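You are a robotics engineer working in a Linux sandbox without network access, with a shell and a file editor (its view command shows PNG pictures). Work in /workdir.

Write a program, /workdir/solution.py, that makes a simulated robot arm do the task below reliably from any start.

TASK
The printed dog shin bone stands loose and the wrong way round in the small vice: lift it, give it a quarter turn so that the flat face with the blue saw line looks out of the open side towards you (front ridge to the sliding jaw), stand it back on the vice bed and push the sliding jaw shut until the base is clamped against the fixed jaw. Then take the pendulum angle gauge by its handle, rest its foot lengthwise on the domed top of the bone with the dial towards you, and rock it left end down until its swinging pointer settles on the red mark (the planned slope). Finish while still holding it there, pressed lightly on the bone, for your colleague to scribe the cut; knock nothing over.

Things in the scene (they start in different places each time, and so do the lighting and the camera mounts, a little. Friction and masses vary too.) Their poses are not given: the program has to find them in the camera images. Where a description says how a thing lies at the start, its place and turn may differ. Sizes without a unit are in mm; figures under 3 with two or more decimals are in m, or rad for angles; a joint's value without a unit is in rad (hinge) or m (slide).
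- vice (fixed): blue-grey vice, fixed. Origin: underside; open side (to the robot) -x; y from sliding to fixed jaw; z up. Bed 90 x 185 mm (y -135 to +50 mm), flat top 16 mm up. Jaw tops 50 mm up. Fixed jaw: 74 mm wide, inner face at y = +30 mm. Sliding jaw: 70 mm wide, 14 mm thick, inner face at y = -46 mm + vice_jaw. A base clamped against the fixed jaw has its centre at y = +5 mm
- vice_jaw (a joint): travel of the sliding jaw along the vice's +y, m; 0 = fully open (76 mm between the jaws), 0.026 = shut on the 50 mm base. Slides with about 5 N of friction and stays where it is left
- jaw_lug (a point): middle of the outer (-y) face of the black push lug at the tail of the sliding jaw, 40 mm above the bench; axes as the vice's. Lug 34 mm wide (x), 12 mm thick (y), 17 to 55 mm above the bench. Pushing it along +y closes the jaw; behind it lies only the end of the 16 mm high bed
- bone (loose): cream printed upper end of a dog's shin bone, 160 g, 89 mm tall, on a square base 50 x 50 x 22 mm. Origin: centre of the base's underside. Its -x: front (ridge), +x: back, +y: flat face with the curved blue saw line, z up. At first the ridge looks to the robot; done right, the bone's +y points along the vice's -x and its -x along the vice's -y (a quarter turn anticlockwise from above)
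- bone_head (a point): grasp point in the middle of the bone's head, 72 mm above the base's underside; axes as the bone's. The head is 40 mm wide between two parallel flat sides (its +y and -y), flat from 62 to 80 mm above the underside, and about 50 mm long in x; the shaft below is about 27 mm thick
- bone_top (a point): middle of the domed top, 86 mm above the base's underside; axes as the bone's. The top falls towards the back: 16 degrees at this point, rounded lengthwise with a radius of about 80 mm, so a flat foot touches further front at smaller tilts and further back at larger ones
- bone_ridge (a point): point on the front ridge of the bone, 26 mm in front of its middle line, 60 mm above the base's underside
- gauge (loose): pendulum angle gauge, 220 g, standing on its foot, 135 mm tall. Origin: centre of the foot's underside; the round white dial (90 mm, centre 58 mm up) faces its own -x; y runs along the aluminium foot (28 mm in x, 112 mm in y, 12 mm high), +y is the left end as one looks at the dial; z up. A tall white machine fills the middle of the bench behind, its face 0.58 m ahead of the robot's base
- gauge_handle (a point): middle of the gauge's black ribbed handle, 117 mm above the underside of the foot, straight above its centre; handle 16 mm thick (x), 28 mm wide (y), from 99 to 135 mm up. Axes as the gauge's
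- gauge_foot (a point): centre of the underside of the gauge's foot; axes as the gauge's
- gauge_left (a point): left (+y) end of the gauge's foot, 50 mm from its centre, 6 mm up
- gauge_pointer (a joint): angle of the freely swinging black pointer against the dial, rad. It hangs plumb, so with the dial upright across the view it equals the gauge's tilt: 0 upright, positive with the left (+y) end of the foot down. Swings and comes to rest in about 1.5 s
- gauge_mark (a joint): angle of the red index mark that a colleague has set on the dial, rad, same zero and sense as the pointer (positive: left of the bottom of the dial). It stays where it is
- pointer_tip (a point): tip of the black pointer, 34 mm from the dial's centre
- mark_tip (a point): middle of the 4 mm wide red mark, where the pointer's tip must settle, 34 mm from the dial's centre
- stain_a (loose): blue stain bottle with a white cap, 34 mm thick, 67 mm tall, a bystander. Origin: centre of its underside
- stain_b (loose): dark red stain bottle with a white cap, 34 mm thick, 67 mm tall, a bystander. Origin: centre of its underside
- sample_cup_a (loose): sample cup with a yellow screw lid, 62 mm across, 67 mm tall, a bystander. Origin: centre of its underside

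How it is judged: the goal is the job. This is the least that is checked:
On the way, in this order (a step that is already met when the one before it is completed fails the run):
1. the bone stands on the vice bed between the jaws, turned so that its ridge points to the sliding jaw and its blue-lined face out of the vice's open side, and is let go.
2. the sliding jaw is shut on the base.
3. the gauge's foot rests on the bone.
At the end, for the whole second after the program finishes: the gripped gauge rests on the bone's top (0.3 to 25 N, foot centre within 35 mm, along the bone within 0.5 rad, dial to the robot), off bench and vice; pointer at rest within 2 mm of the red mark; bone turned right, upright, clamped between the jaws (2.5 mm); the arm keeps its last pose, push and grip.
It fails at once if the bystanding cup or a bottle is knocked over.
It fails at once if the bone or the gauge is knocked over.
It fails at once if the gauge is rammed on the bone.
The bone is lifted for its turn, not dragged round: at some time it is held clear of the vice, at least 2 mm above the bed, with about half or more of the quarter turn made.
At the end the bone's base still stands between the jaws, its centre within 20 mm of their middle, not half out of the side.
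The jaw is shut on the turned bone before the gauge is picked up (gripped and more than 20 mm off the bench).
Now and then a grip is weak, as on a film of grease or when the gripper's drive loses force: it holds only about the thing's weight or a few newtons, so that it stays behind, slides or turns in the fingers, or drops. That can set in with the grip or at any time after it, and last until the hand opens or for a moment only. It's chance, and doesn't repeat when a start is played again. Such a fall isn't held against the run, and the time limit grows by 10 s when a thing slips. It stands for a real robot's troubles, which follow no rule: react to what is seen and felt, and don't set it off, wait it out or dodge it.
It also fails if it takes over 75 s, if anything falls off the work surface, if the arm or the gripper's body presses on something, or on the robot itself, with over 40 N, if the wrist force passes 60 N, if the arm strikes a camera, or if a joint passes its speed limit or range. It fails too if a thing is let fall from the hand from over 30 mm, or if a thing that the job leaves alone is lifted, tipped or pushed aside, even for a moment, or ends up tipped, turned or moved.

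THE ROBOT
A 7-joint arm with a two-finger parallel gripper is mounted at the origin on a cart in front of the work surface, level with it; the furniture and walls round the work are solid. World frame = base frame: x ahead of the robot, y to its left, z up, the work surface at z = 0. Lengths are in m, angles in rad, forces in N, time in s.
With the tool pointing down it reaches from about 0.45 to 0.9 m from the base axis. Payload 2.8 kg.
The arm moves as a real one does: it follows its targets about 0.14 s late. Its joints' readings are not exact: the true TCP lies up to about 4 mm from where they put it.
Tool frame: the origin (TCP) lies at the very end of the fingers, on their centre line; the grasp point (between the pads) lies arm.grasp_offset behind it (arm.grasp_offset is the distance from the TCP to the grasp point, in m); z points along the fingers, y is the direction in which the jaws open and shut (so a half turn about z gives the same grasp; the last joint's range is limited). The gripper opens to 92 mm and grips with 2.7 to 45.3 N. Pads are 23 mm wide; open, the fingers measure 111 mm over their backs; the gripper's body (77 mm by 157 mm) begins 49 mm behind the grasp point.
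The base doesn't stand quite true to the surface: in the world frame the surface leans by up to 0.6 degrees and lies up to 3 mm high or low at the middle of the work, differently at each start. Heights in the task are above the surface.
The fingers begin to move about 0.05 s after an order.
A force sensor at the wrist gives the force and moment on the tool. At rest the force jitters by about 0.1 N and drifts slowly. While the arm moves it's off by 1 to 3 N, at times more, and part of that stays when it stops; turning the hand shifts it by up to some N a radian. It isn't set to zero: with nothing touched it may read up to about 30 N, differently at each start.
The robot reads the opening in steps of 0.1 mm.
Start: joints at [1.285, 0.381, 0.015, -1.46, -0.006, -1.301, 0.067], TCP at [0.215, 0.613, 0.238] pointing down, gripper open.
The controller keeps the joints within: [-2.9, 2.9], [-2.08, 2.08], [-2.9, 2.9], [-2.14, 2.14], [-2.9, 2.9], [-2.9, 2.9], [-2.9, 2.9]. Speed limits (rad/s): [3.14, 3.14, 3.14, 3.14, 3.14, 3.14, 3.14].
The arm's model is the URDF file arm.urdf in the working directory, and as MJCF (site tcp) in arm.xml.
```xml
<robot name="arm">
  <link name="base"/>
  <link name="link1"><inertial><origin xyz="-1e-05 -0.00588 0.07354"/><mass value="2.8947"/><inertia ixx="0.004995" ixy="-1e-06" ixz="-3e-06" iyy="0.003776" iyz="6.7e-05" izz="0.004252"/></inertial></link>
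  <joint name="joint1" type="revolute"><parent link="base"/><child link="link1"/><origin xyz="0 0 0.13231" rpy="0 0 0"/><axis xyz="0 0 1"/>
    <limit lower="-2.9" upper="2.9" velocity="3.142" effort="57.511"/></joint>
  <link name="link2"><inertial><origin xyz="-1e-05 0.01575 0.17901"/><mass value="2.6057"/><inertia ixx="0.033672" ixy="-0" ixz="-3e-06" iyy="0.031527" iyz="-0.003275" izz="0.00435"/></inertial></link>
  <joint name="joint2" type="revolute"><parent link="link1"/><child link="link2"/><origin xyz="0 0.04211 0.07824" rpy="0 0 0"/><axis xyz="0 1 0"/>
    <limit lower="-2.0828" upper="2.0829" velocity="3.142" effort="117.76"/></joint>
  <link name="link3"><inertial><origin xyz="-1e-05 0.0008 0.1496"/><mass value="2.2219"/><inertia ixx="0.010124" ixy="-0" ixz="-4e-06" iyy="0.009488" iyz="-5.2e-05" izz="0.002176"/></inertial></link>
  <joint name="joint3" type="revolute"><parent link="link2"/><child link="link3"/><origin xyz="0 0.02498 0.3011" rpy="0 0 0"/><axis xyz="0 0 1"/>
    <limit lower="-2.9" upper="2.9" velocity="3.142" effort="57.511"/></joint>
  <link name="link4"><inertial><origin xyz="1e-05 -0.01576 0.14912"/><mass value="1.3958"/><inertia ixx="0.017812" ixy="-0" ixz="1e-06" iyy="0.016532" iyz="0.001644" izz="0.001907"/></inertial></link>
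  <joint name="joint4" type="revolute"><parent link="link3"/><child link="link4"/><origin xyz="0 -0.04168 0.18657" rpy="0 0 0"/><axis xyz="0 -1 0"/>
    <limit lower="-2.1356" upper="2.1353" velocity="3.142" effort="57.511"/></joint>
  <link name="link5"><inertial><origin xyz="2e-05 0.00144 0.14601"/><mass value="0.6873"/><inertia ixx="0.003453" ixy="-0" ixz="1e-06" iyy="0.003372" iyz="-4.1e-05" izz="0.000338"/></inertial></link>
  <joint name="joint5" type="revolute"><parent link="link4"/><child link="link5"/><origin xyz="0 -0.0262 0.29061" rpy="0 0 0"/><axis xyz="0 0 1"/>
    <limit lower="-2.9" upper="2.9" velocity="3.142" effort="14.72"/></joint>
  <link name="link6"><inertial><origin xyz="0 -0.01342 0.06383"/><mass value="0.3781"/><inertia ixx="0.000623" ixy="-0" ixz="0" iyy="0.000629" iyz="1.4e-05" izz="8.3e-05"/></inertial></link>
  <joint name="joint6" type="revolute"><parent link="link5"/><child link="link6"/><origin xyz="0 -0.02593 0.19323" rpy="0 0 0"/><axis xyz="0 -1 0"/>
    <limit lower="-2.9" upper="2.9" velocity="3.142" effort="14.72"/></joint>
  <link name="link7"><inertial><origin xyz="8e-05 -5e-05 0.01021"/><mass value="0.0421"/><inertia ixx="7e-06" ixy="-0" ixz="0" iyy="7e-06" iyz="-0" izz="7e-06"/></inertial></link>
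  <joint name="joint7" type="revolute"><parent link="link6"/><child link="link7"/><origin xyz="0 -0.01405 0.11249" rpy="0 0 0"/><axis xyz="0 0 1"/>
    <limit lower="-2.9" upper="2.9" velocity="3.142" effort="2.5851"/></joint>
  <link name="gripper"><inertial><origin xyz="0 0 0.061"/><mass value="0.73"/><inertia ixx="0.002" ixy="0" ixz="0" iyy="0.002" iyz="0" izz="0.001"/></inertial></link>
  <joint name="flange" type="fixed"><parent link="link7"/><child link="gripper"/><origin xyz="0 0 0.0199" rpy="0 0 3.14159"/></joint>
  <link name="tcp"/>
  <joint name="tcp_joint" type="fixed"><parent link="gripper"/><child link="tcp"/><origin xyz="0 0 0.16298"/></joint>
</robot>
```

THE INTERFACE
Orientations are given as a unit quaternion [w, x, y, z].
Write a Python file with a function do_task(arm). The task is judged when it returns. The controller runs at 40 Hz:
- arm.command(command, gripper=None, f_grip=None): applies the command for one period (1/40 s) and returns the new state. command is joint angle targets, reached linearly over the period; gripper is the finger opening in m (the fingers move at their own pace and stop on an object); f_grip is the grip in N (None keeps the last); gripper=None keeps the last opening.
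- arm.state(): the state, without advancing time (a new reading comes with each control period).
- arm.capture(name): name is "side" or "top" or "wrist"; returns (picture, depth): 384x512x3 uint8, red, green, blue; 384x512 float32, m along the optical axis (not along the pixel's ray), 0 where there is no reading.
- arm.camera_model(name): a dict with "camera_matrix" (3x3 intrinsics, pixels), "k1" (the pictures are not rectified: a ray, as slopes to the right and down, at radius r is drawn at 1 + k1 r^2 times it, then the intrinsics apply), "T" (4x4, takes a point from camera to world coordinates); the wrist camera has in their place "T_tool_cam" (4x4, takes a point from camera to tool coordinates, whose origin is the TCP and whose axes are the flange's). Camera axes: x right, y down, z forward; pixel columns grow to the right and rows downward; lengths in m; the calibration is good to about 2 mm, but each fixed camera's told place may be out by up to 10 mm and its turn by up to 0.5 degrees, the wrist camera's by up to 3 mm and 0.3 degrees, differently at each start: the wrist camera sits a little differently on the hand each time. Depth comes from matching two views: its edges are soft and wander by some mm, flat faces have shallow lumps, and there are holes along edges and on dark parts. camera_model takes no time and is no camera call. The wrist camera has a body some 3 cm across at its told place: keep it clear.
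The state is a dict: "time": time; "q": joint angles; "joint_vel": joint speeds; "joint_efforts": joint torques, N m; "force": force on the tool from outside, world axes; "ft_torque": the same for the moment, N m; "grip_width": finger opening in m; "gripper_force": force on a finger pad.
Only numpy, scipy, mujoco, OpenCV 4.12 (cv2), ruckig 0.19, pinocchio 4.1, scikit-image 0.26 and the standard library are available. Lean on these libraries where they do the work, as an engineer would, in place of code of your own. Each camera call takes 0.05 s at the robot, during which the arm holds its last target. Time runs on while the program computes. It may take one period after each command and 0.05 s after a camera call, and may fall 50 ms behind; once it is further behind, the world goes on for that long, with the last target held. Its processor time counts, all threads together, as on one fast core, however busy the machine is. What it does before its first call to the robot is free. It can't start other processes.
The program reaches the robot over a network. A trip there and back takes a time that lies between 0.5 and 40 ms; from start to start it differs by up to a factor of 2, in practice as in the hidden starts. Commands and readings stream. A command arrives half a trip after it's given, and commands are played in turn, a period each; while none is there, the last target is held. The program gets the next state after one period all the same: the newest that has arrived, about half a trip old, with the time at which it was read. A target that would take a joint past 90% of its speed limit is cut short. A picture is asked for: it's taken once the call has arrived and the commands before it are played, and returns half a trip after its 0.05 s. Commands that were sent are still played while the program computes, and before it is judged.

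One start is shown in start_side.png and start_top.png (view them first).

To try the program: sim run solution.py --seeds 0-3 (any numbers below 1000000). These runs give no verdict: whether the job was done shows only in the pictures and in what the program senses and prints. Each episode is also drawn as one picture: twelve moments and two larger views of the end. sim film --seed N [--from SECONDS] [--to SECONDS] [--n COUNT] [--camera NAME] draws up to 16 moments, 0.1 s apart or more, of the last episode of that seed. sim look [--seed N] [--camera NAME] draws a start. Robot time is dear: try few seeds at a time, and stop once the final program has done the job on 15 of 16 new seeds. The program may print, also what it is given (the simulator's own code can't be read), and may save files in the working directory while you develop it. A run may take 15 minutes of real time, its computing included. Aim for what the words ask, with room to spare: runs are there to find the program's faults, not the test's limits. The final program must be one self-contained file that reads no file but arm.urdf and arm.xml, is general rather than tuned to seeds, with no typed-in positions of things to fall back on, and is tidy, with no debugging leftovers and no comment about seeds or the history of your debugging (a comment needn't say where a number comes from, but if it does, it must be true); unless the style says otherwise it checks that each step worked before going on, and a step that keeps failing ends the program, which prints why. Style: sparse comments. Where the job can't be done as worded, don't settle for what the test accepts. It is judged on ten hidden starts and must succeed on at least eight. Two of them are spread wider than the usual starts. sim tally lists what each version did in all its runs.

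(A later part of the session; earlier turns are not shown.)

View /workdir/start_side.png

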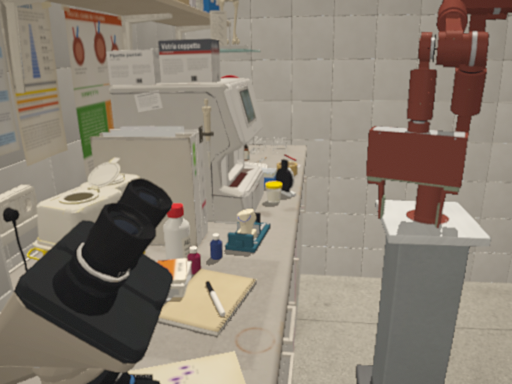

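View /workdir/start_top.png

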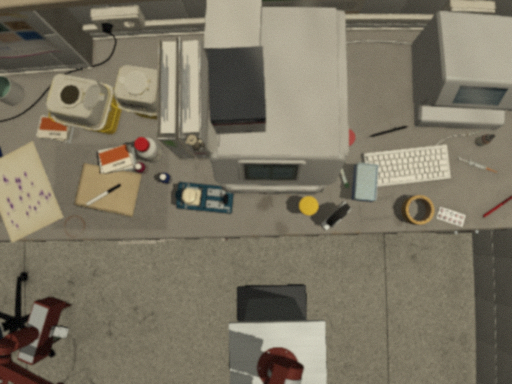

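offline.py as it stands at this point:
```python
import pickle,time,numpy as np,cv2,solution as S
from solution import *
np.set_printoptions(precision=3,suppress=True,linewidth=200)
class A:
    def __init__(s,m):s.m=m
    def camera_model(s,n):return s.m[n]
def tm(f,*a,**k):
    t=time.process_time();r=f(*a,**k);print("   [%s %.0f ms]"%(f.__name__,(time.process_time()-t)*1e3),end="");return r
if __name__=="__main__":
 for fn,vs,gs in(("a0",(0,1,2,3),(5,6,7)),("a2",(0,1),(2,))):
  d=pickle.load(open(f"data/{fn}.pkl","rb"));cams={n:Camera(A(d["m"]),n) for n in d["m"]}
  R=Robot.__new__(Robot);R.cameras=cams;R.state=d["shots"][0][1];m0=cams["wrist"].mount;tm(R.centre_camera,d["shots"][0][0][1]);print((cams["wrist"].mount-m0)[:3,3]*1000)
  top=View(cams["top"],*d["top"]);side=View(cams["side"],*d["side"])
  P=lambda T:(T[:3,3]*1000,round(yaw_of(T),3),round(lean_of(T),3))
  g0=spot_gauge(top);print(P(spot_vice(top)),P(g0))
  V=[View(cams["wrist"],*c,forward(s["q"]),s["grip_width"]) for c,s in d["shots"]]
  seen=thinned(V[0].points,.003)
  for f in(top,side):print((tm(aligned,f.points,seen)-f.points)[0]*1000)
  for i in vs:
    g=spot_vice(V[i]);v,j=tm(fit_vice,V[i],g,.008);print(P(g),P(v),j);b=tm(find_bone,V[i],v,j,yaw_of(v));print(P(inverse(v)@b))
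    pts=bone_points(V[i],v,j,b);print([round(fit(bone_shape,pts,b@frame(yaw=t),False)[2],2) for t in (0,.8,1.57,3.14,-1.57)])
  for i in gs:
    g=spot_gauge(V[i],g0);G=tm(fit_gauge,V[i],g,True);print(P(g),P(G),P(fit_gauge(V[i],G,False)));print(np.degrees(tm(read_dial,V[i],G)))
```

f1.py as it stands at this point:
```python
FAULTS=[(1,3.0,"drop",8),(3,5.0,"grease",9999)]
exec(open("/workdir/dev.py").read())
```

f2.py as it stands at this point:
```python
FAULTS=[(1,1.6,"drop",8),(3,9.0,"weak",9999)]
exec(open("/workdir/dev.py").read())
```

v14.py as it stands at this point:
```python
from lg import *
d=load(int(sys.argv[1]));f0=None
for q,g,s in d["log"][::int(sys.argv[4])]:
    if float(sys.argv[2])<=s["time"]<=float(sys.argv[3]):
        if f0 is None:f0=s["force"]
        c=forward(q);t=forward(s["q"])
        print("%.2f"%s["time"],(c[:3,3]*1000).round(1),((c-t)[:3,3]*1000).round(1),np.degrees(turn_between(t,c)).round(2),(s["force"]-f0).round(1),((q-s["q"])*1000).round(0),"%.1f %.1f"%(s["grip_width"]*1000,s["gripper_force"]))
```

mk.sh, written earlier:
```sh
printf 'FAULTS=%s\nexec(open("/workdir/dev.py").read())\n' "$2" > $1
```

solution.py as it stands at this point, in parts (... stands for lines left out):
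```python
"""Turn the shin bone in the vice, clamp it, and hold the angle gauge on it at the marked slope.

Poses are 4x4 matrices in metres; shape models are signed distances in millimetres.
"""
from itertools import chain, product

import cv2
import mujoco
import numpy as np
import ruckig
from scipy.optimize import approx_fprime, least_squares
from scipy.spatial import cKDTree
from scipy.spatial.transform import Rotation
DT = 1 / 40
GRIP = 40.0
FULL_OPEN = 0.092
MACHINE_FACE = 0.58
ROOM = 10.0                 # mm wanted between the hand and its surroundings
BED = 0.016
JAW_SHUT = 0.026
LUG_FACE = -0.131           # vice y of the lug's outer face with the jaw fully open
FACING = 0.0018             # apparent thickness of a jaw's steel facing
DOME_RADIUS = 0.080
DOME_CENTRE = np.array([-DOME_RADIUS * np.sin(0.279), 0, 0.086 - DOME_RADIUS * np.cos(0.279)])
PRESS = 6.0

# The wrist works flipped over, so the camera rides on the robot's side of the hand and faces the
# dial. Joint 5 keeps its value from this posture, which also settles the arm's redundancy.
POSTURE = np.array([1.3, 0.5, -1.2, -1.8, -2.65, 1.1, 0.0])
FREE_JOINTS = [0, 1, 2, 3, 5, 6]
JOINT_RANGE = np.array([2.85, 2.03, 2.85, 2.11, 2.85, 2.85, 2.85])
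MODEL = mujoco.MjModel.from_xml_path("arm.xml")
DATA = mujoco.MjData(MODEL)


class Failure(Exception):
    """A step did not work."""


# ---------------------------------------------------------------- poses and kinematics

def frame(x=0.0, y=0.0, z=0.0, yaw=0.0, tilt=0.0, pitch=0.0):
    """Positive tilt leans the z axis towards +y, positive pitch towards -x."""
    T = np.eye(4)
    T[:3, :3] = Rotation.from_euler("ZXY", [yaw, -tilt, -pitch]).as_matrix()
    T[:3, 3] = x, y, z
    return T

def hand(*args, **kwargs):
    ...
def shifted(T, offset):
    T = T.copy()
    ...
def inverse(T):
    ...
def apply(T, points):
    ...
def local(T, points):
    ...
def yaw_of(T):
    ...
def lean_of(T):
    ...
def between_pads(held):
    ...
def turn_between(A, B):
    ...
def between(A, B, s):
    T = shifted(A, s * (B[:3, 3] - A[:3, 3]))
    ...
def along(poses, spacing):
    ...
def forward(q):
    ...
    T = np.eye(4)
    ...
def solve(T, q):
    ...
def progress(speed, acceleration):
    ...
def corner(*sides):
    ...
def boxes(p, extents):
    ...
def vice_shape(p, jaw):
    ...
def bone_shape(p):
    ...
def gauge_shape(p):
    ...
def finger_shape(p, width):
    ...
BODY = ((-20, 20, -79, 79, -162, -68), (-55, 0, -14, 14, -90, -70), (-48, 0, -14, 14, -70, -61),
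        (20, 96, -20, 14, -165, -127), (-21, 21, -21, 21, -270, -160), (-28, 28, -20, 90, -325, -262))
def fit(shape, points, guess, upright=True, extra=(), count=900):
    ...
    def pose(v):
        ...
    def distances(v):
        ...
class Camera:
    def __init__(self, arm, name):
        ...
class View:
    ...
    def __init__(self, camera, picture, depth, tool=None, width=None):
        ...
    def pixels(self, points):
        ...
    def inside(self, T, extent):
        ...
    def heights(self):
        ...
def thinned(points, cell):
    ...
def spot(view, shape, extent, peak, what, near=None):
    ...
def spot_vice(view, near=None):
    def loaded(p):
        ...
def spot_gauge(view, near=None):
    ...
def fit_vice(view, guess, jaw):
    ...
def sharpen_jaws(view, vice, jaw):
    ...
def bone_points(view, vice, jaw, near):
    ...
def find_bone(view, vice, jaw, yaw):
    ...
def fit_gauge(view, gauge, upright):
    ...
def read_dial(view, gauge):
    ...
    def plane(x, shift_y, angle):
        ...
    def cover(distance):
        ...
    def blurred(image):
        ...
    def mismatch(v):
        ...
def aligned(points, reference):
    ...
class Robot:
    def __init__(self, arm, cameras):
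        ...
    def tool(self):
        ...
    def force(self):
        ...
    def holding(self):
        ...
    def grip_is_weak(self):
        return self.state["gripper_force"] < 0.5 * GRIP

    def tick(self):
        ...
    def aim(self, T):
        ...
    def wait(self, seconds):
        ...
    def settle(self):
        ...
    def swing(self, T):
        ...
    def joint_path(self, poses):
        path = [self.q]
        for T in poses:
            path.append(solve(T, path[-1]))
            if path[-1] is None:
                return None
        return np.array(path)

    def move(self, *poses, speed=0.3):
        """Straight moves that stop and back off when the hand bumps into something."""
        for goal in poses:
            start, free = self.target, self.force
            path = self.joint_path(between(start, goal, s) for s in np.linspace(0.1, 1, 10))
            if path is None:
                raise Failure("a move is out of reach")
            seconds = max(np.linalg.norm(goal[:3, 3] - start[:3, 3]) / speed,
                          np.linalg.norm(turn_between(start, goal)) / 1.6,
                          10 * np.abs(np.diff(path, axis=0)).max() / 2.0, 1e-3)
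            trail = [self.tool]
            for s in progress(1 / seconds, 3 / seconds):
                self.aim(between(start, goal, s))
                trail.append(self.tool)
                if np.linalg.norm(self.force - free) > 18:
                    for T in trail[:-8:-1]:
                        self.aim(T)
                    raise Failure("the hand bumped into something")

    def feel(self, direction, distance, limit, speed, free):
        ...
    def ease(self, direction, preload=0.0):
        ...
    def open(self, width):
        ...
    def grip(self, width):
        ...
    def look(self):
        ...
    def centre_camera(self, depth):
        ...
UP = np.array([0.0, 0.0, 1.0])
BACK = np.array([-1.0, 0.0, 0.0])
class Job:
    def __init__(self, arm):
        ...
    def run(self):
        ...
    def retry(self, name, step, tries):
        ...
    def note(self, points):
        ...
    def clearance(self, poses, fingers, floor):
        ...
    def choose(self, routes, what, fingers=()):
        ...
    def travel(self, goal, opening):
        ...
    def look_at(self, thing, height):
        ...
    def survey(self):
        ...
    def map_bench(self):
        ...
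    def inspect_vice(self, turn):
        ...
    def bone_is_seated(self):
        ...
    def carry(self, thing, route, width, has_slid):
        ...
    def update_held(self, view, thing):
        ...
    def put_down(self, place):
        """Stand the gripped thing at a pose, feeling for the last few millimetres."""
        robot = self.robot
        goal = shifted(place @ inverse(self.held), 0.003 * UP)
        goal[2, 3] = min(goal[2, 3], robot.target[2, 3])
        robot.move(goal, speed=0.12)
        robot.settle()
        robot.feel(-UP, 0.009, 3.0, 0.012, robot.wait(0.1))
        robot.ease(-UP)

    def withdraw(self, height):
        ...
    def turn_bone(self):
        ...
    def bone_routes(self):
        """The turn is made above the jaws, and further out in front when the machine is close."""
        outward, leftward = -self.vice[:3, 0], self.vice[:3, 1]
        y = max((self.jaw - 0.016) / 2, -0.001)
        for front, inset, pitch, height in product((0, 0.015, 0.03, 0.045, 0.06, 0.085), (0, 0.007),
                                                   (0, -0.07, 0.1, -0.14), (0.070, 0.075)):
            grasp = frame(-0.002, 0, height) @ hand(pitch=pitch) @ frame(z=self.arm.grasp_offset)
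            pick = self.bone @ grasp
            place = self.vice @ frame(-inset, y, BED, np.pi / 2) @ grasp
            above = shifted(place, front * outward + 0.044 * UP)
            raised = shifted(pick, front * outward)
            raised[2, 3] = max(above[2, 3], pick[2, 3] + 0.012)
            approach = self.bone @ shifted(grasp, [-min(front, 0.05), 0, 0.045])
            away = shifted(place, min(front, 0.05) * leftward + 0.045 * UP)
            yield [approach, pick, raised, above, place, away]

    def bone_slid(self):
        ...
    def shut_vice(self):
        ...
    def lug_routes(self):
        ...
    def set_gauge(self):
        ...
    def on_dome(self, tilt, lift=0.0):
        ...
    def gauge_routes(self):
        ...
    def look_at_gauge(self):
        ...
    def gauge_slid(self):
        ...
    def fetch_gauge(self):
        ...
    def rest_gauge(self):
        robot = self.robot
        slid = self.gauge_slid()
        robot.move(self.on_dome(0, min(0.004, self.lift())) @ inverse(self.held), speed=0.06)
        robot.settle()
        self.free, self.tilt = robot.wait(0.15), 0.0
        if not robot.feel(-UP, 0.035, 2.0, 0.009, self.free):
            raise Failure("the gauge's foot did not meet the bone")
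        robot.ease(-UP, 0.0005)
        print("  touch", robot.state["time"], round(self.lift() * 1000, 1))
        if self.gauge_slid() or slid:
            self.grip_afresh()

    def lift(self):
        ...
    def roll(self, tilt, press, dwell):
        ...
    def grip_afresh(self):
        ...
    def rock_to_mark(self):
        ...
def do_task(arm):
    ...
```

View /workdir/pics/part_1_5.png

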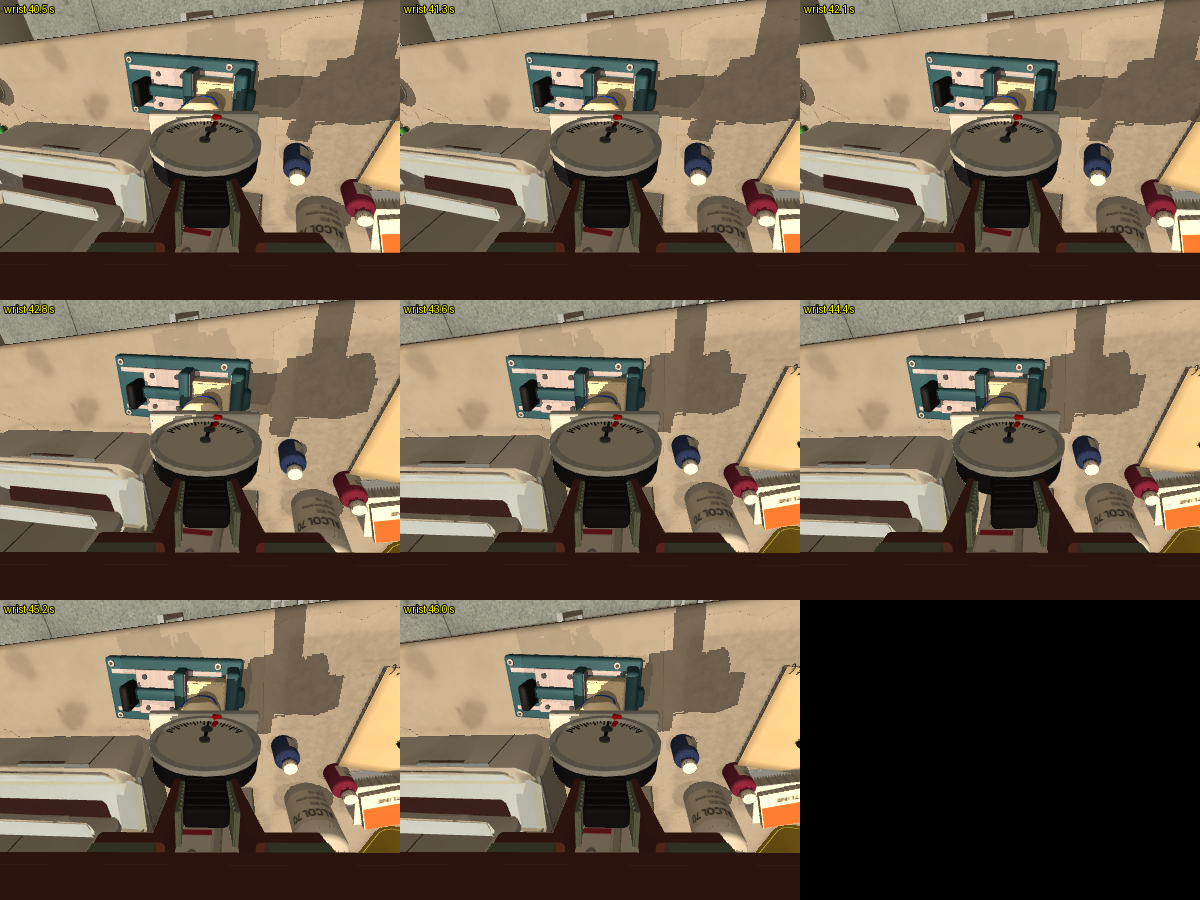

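```bash
cd /workdir; python - <<'E'
s=open("solution.py").read()
def rep(a,b):
    global s
    assert s.count(a)==1,a
    s=s.replace(a,b)
rep('''    """A step did not work."""
''','''    """A step did not work."""


class Bump(Failure):
    """A move met resistance and was stopped."""
''')
rep("def move(self, *poses, speed=0.3):","def move(self, *poses, speed=0.3, limit=18.0):")
rep("free) > 18:","free) > limit:")
rep('raise Failure("the hand bumped','raise Bump("the hand bumped')
rep('''        robot.move(goal, speed=0.12)
        robot.settle()
        robot.feel(-UP, 0.009,''','''        with suppress(Bump):
            robot.move(goal, speed=0.1, limit=7.0)
        robot.settle()
        robot.feel(-UP, 0.016,''')
rep("from itertools","from contextlib import suppress\nfrom itertools")
rep("@ inverse(self.held), speed=0.06)","@ inverse(self.held), speed=0.04, limit=7.0)")
rep("FACING = 0.0018","FACING = 0.0012")
rep("< 0.5 * GRIP","< 0.7 * GRIP")
rep("max(above[2, 3], pick[2, 3] + 0.012)","max(above[2, 3] + 0.03 * lean_of(self.bone), pick[2, 3] + 0.012)")
open("solution.py","w").write(s)
E
python - <<'E'
from offline import *
q0=np.array([1.285, 0.381, 0.015, -1.46, -0.006, -1.301, 0.067])
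c=np.array(list(product((-.055,.096),(-.08,.08),(0,-.16))))
for y in(.12,.2,.3,.42):
    q1=solve(hand(.27,y+.15,.33,pitch=.1),POSTURE);P=np.array([apply(forward(q0+s*(q1-q0)),c) for s in np.linspace(0,1,40)]).reshape(-1,3);print(y,q1,P.min(0),P.max(0))
E
sh mk.sh f1.py '[(1,2.7,"drop",8)]'
sh mk.sh f2.py '[(1,4.3,"drop",3),(2,4.7,"drop",5)]'
sim run f1.py --seeds 7; sim run f2.py --seeds 11
```

```text
0.12 [ 2.333  0.56  -1.929 -1.864 -2.65   1.409  0.311] [0.122 0.19  0.214] [0.549 0.774 0.577]
0.2 [ 2.223  0.539 -1.71  -1.745 -2.65   1.402  0.45 ] [0.122 0.27  0.219] [0.537 0.812 0.598]
0.3 [ 2.035  0.551 -1.433 -1.571 -2.65   1.415  0.589] [0.122 0.37  0.224] [0.531 0.859 0.622]
0.42 [ 1.81   0.622 -1.142 -1.322 -2.65   1.463  0.735] [0.122 0.49  0.228] [0.531 0.917 0.652]
seed 7: ran (16.12 s, 0.3 s of it while the program computed)
  peaks (forces smoothed over 0.04 s; joint_speed as a share of its limit): {'wrist_N': 2.19, 'joint_speed': 0.8}
  printed:
      vice 5.1917 [0.5104 0.2918 0.004 ] -0.076 0.0061 bone [-0.0016 -0.0007  0.0163] -0.024 0.015
      INJECT drop 10.3583
    11.1 s, turning the bone: it fell from the fingers
      vice 13.5 [0.5105 0.292  0.0039] -0.076 0.0056 bone [-0.0067  0.0144  0.0354] 1.534 0.845
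    13.5 s, turning the bone: the bone has fallen over
    13.5 s, turning the bone: the bone has fallen over
    13.5 s, turning the bone: the bone has fallen over
    Stopped: turning the bone failed 4 times: the bone has fallen over
    after [ 0.1  0.1 -0.   0.1  0.1  0.   0.1  0.1  0.1  0.1]
    log /workdir/data/r013_2983.pkl 14.8
seed 7 drawn, picture: /workdir/pics/film_18_7.png
1 run
seed 11: ran (50.08 s, 0.89 s of it while the program computed)
  peaks (forces smoothed over 0.04 s; joint_speed as a share of its limit): {'wrist_N': 25.48, 'joint_speed': 0.81}
  printed:
      vice 5.1083 [ 0.5253  0.2314 -0.0018] -0.203 0.0016 bone [ 0.0043 -0.0049  0.0155] 0.051 0.012
      INJECT drop 11.7917
      vice 16.4333 [ 0.5257  0.2305 -0.0018] -0.205 0.0016 bone [-0.005  -0.001   0.0156] 1.556 0.012
      vice 23.7833 [ 0.5257  0.2306 -0.0017] -0.205 0.0258 bone [-0.0051  0.006   0.0157] 1.568 0.021
      gauge 26.15 [ 4.828e-01 -2.255e-01 -3.000e-04] 0.028 20.05
      INJECT drop 33.2833
      held 33.525 [ 6.2  0.  16.1] [0.    0.013 0.   ]
      touch 34.5 -0.9
    34.6 s: the gauge slid in the fingers; gripping it again
      dial 43.3083 [20.05 22.86 19.88] 4.5 0.5
      dial 43.5667 [20.05 22.91 19.94] 4.4 0.5
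      dial 46.7417 [17.96 19.07 19.66] 4.4 0.4
      dial 47.475 [17.96 19.21 19.69] 4.3 0.4
    Done: the gauge rests on the clamped bone with its pointer on the mark.
    after [ 0.   0.1 -0.   0.2  0.   0.1  0.1  0.1  0.1  0.1]
    log /workdir/data/r014_3002.pkl 48.725
seed 11 drawn, picture: /workdir/pics/film_19_11.png
1 run
```

```bash
cd /workdir; sim film --seed 7 --from 10.2 --to 13.6 --n 12 --camera wrist; python v14.py 14 33 48 10
```

View /workdir/pics/film_19_11.png

```text
picture: /workdir/pics/part_2_7.png
33.21 [525.7 242.5 225. ] [ 0.7  8.7 -0.8] [-0.11  0.09 -0.11] [0. 0. 0.] [-1.  7. 11. 11. -2.  5. 17.] 27.8 40.0
33.46 [525.7 242.6 225. ] [-0.6 -0.6 -1.5] [-0.15  0.16  0.01] [-0.4  0.1  2.9] [-1.  1.  2. -1. -2.  0. -0.] 28.8 0.2
33.77 [526.3 242.5 226.1] [-0.4 -0.4 -0.1] [-0.12 -0.42 -0.13] [-0.3 -1.4  5.3] [10.  2. -8. -5.  0. -8.  3.] 27.6 40.0
34.02 [526.4 242.5 226.4] [-0.3 -0.8  0. ] [-0.   -0.07 -0.1 ] [-0.4 -1.6  3.2] [ 2. -0. -3. -2.  0. -1.  1.] 27.6 39.9
34.27 [526.4 242.5 226.2] [ 0.  -0.7 -0.2] [ 0.    0.   -0.07] [ 0.  -1.3  3.3] [-1. -0. -0. -1.  0. -1.  0.] 27.5 39.9
34.52 [526.4 242.5 225.8] [-0.3 -0.7 -0.5] [ 0.01  0.12 -0.1 ] [-0.3 -1.2  6.4] [-2.  0.  1. -0.  0.  2.  0.] 27.6 40.0
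34.91 [526.4 242.5 226. ] [-0.  -0.8 -0.2] [-0.04 -0.15 -0.1 ] [-0.1 -1.2  6.8] [ 3.  1. -3. -2.  0. -3.  1.] 27.6 40.0
35.16 [526.4 242.5 226.6] [-0.1 -0.2  0.2] [-0.1  -0.11  0.1 ] [-0.3 -0.3  6.9] [ 3.  1. -3. -1. -0. -1. -2.] 27.5 39.9
35.41 [526.7 243.8 226.6] [0.1 1.  0.3] [-0.61  0.12  0.24] [-0.4 -0.1  9.2] [ 2.  8. -3.  6. -3.  7. -1.] 27.6 40.0
35.66 [527.4 247.2 225.9] [0.6 2.4 0. ] [-1.22  0.2   0.09] [-0.2  0.   8.8] [ 3. 19. -6. 13. -4. 15.  4.] 27.6 40.0
35.91 [528.3 251.4 224.9] [ 0.7  2.5 -0. ] [-1.35  0.22 -0.01] [-0.2  0.   9.1] [ 3. 22. -6. 15. -4. 16.  5.] 27.6 40.0
36.16 [529.1 255.2 223.8] [ 0.6  2.  -0. ] [-1.17  0.18 -0.03] [-0.4 -0.2  8.8] [ 2. 18. -5. 12. -4. 14.  5.] 27.6 40.0
36.41 [529.4 256.8 223.4] [0.4 0.7 0.4] [-0.59  0.06 -0.04] [-0.3  0.3  9. ] [ 1.  7. -2.  6. -4.  7.  4.] 27.6 40.0
36.66 [529.4 256.9 223.4] [ 0.2 -0.1  0.6] [-0.23 -0.02 -0.03] [-0.2  0.3  8.9] [ 0.  1.  0.  2. -4.  2.  3.] 27.6 40.0
36.91 [529.4 256.9 223.4] [ 0.2 -0.1  0.6] [-0.21 -0.03 -0.03] [-0.3  0.2  9. ] [-0.  0.  1.  2. -4.  1.  3.] 27.6 40.0
37.16 [529.4 256.9 223.4] [ 0.2 -0.1  0.6] [-0.21 -0.03 -0.03] [-0.4  0.2  8.8] [-0.  0.  1.  2. -4.  1.  3.] 27.6 40.0
37.48 [529.4 256.9 223.4] [ 0.2 -0.1  0.6] [-0.21 -0.03 -0.02] [-0.1  0.4  8. ] [ 0.  0.  0.  2. -5.  2.  3.] 27.9 7.9
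37.73 [529.4 256.9 222.6] [0.4 1.6 0.6] [ 0.11 -0.03  0.09] [ 0.1 -1.   2.7] [-1. -1.  2.  2.  0.  0.  1.] 37.0 0.1
37.98 [528.8 256.2 216. ] [ 0.3 -0.3 -3.8] [ 0.28  0.38 -0.06] [ 0.1 -1.   2.9] [-10.  -4.  13.  -2.   0.  -2.  -0.] 37.0 0.1
38.23 [528.2 255.4 207.8] [-0.7 -1.5 -4.5] [ 0.23  0.48 -0.11] [-0.1 -0.8  2.4] [-10.  -4.  12.  -5.   0.  -2.  -1.] 37.0 0.1
38.48 [528.  255.2 205.8] [-0.7  0.7 -0.8] [0.05 0.09 0.08] [ 0.1 -1.   2.5] [ 0. -1.  2. -1.  0. -0. -0.] 37.0 0.1
38.73 [528.  255.2 205.8] [-0.7  1.  -0.2] [-0.02  0.03  0.15] [ 0.3 -0.6  2.9] [ 2.  0.  0. -0. -0.  0. -1.] 31.0 0.3
38.98 [528.  255.2 205.8] [-0.3  0.3 -0.2] [ 0.01  0.02 -0.05] [ 0.4 -0.8  3.5] [ 1.  0.  0. -0.  0.  0.  1.] 28.2 39.1
39.29 [528.3 255.1 205.9] [-0.   0.  -0.1] [-0.11 -0.17 -0.05] [ 0.5 -0.9  4.4] [ 3.  2. -3. -1.  0. -2.  2.] 28.2 39.1
39.54 [528.6 254.8 205. ] [ 0.4 -0.4 -1. ] [-0.21 -0.18 -0.05] [ 0.1 -1.1  4.1] [ 2.  4. -2. -2.  0. -4.  1.] 28.2 39.2
39.79 [528.8 255.7 205.2] [ 0.6 -0.4 -0.5] [-0.42  0.14 -0.16] [-0.1 -0.6  8. ] [-2.  8. -3.  5.  0.  6.  1.] 28.2 39.3
40.04 [529.4 258.5 204.6] [ 0.9  0.9 -0.7] [-0.99  0.27 -0.12] [-0.1 -0.1  8.3] [-1. 18. -6. 11.  0. 14.  1.] 28.2 39.1
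40.29 [530.1 262.  203.7] [ 1.   1.2 -0.8] [-1.2   0.31 -0.11] [ 0.2 -0.1  8.6] [-1. 22. -7. 13. -0. 17.  1.] 28.2 39.1
40.54 [530.9 265.5 202.8] [ 1.   1.2 -0.8] [-1.22  0.31 -0.11] [0.1 0.1 8.3] [-2. 22. -7. 14. -0. 17.  0.] 28.2 39.1
40.79 [531.6 269.1 201.9] [ 1.1  1.1 -0.8] [-1.23  0.31 -0.11] [-0.2 -0.4  8.1] [-2. 21. -7. 14. -1. 17.  0.] 28.2 39.1
41.04 [532.3 272.5 200.7] [ 0.9 -0.1 -0.5] [-1.43  0.33 -0.09] [0.4 0.2 7.7] [-3. 21. -7. 14. -4. 17. -1.] 28.2 39.1
41.29 [533.  275.9 199.6] [ 0.7 -0.2 -0.5] [-1.24  0.31 -0.12] [0.2 0.9 7.5] [-2. 19. -7. 12. -2. 16. -1.] 28.2 39.0
41.54 [533.4 277.8 198.9] [ 0.3 -1.  -0.1] [-0.67  0.26 -0.04] [-0.   2.   7.1] [-2.  9. -4.  6. -2.  9. -3.] 28.1 38.9
41.79 [533.5 278.1 198.8] [-0.1 -1.5  0.1] [-0.18  0.11 -0.06] [0.4 3.  7. ] [-1.  1. -1.  0. -2.  2. -1.] 28.1 38.8
42.04 [533.5 278.1 198.8] [-0.1 -0.7 -0.1] [-0.07  0.05 -0.03] [0.5 3.5 7.2] [-0.  0. -0. -0. -1.  1. -1.] 28.1 38.7
42.29 [533.5 278.1 198.9] [-0.2 -0.4 -0.2] [-0.04  0.04 -0.01] [0.4 3.5 7.8] [-0.  0.  0. -0. -0.  0. -0.] 28.1 38.7
42.54 [533.5 278.1 198.9] [-0.2 -0.3 -0.2] [-0.04  0.04 -0.01] [0.5 3.7 7.5] [-0.  0.  0. -0. -0.  0. -0.] 28.1 38.7
42.79 [533.5 278.1 198.9] [-0.2 -0.3 -0.2] [-0.04  0.04 -0.  ] [0.5 3.6 7.7] [-0.  0.  0. -0. -0.  0. -0.] 28.1 38.7
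43.04 [533.5 278.1 198.9] [-0.2 -0.3 -0.2] [-0.04  0.04 -0.01] [0.5 3.7 7.7] [-0.  0.  0. -0. -0.  0. -0.] 28.1 38.7
43.57 [533.5 278.1 198.9] [-0.2 -0.3 -0.2] [-0.04  0.04 -0.01] [0.4 3.5 7.7] [-0.  0.  0. -0. -0.  0. -0.] 28.1 38.7
43.82 [533.6 278.2 199.2] [-0.4  0.4 -0.2] [-0.05 -0.3   0.16] [0.  2.7 6.5] [ 6.  1. -3. -4.  0. -6.  0.] 28.1 38.8
44.07 [533.6 277.8 199.1] [-0.6  0.3 -0.4] [ 0.17 -0.06  0.06] [0.1 3.4 8. ] [ 2. -3.  1. -3.  0. -3.  0.] 28.1 38.8
44.32 [533.2 276.1 199.6] [-1.3 -0.2 -0.2] [ 0.88 -0.01  0.05] [-0.1  3.2  7.6] [  1. -15.   7.  -9.   0.  -9.   1.] 28.1 38.8
44.57 [532.9 274.6 200.1] [-1.3  1.  -0.6] [0.6  0.08 0.1 ] [0.2 2.6 7.7] [ 1. -9.  6. -5.  1. -5.  1.] 28.1 38.9
44.82 [532.9 274.5 200.2] [-0.9  1.3 -0.7] [0.15 0.12 0.07] [0.8 2.4 7.5] [ 1. -2.  2. -1.  1.  0.  0.] 28.1 38.9
45.07 [532.9 274.5 200.2] [-0.9  1.3 -0.7] [0.11 0.12 0.07] [0.8 2.4 7.6] [ 1. -1.  2. -0.  1.  1.  0.] 28.1 38.9
45.32 [532.9 274.5 200.1] [-0.9  1.3 -0.7] [0.11 0.12 0.07] [0.8 2.4 7.6] [ 1. -1.  2. -0.  1.  1.  1.] 28.1 38.9
45.57 [532.9 274.5 200.1] [-0.9  1.3 -0.7] [0.11 0.12 0.07] [0.8 2.4 7.6] [ 1. -1.  2. -0.  1.  1.  1.] 28.1 38.9
45.82 [532.9 274.5 200.2] [-0.9  1.3 -0.7] [0.11 0.12 0.07] [0.8 2.4 7.5] [ 1. -1.  2. -0.  1.  1.  0.] 28.1 38.9
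46.07 [532.9 274.5 200.2] [-0.9  1.3 -0.7] [0.11 0.12 0.07] [0.9 2.4 7.7] [ 1. -1.  2. -0.  1.  1.  0.] 28.1 38.9
46.32 [532.9 274.5 200.2] [-0.9  1.3 -0.7] [0.11 0.12 0.07] [0.6 2.4 7.5] [ 1. -1.  2. -0.  1.  1.  0.] 28.1 38.9
46.69 [532.9 274.5 200.2] [-0.9  1.3 -0.7] [0.11 0.12 0.07] [0.8 2.4 7.7] [ 1. -1.  2. -0.  1.  1.  0.] 28.1 38.9
46.94 [532.9 274.5 200.2] [-0.9  1.3 -0.7] [0.12 0.12 0.07] [0.7 2.4 7.6] [ 1. -1.  2. -0.  1.  1.  0.] 28.1 38.9
47.19 [532.9 274.5 200.2] [-0.9  1.3 -0.7] [0.11 0.12 0.07] [0.8 2.4 7.6] [ 1. -1.  2. -0.  1.  1.  0.] 28.1 38.9
```

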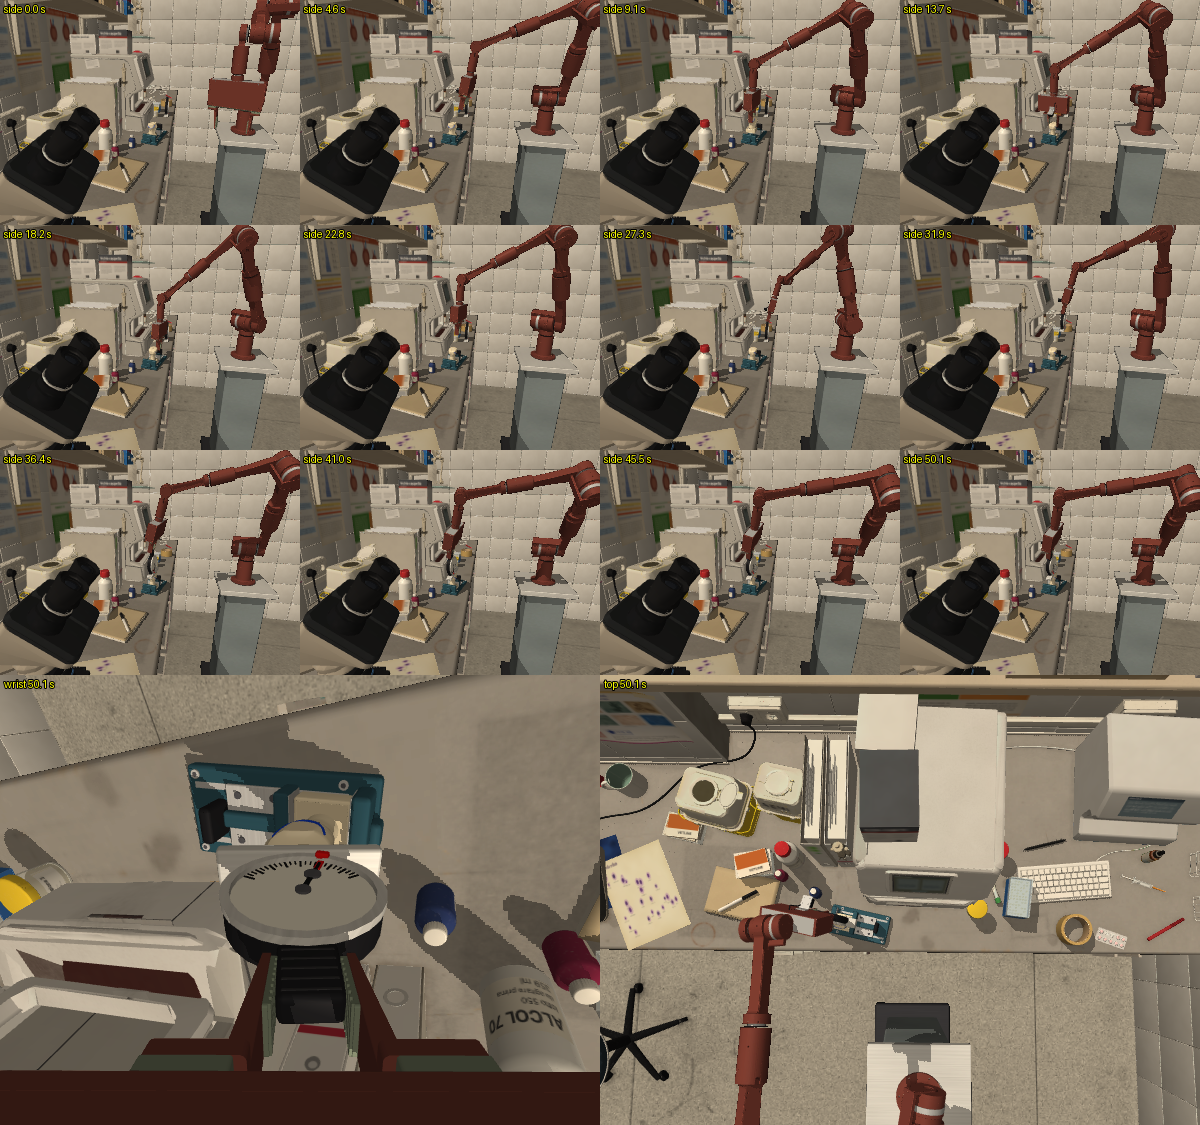

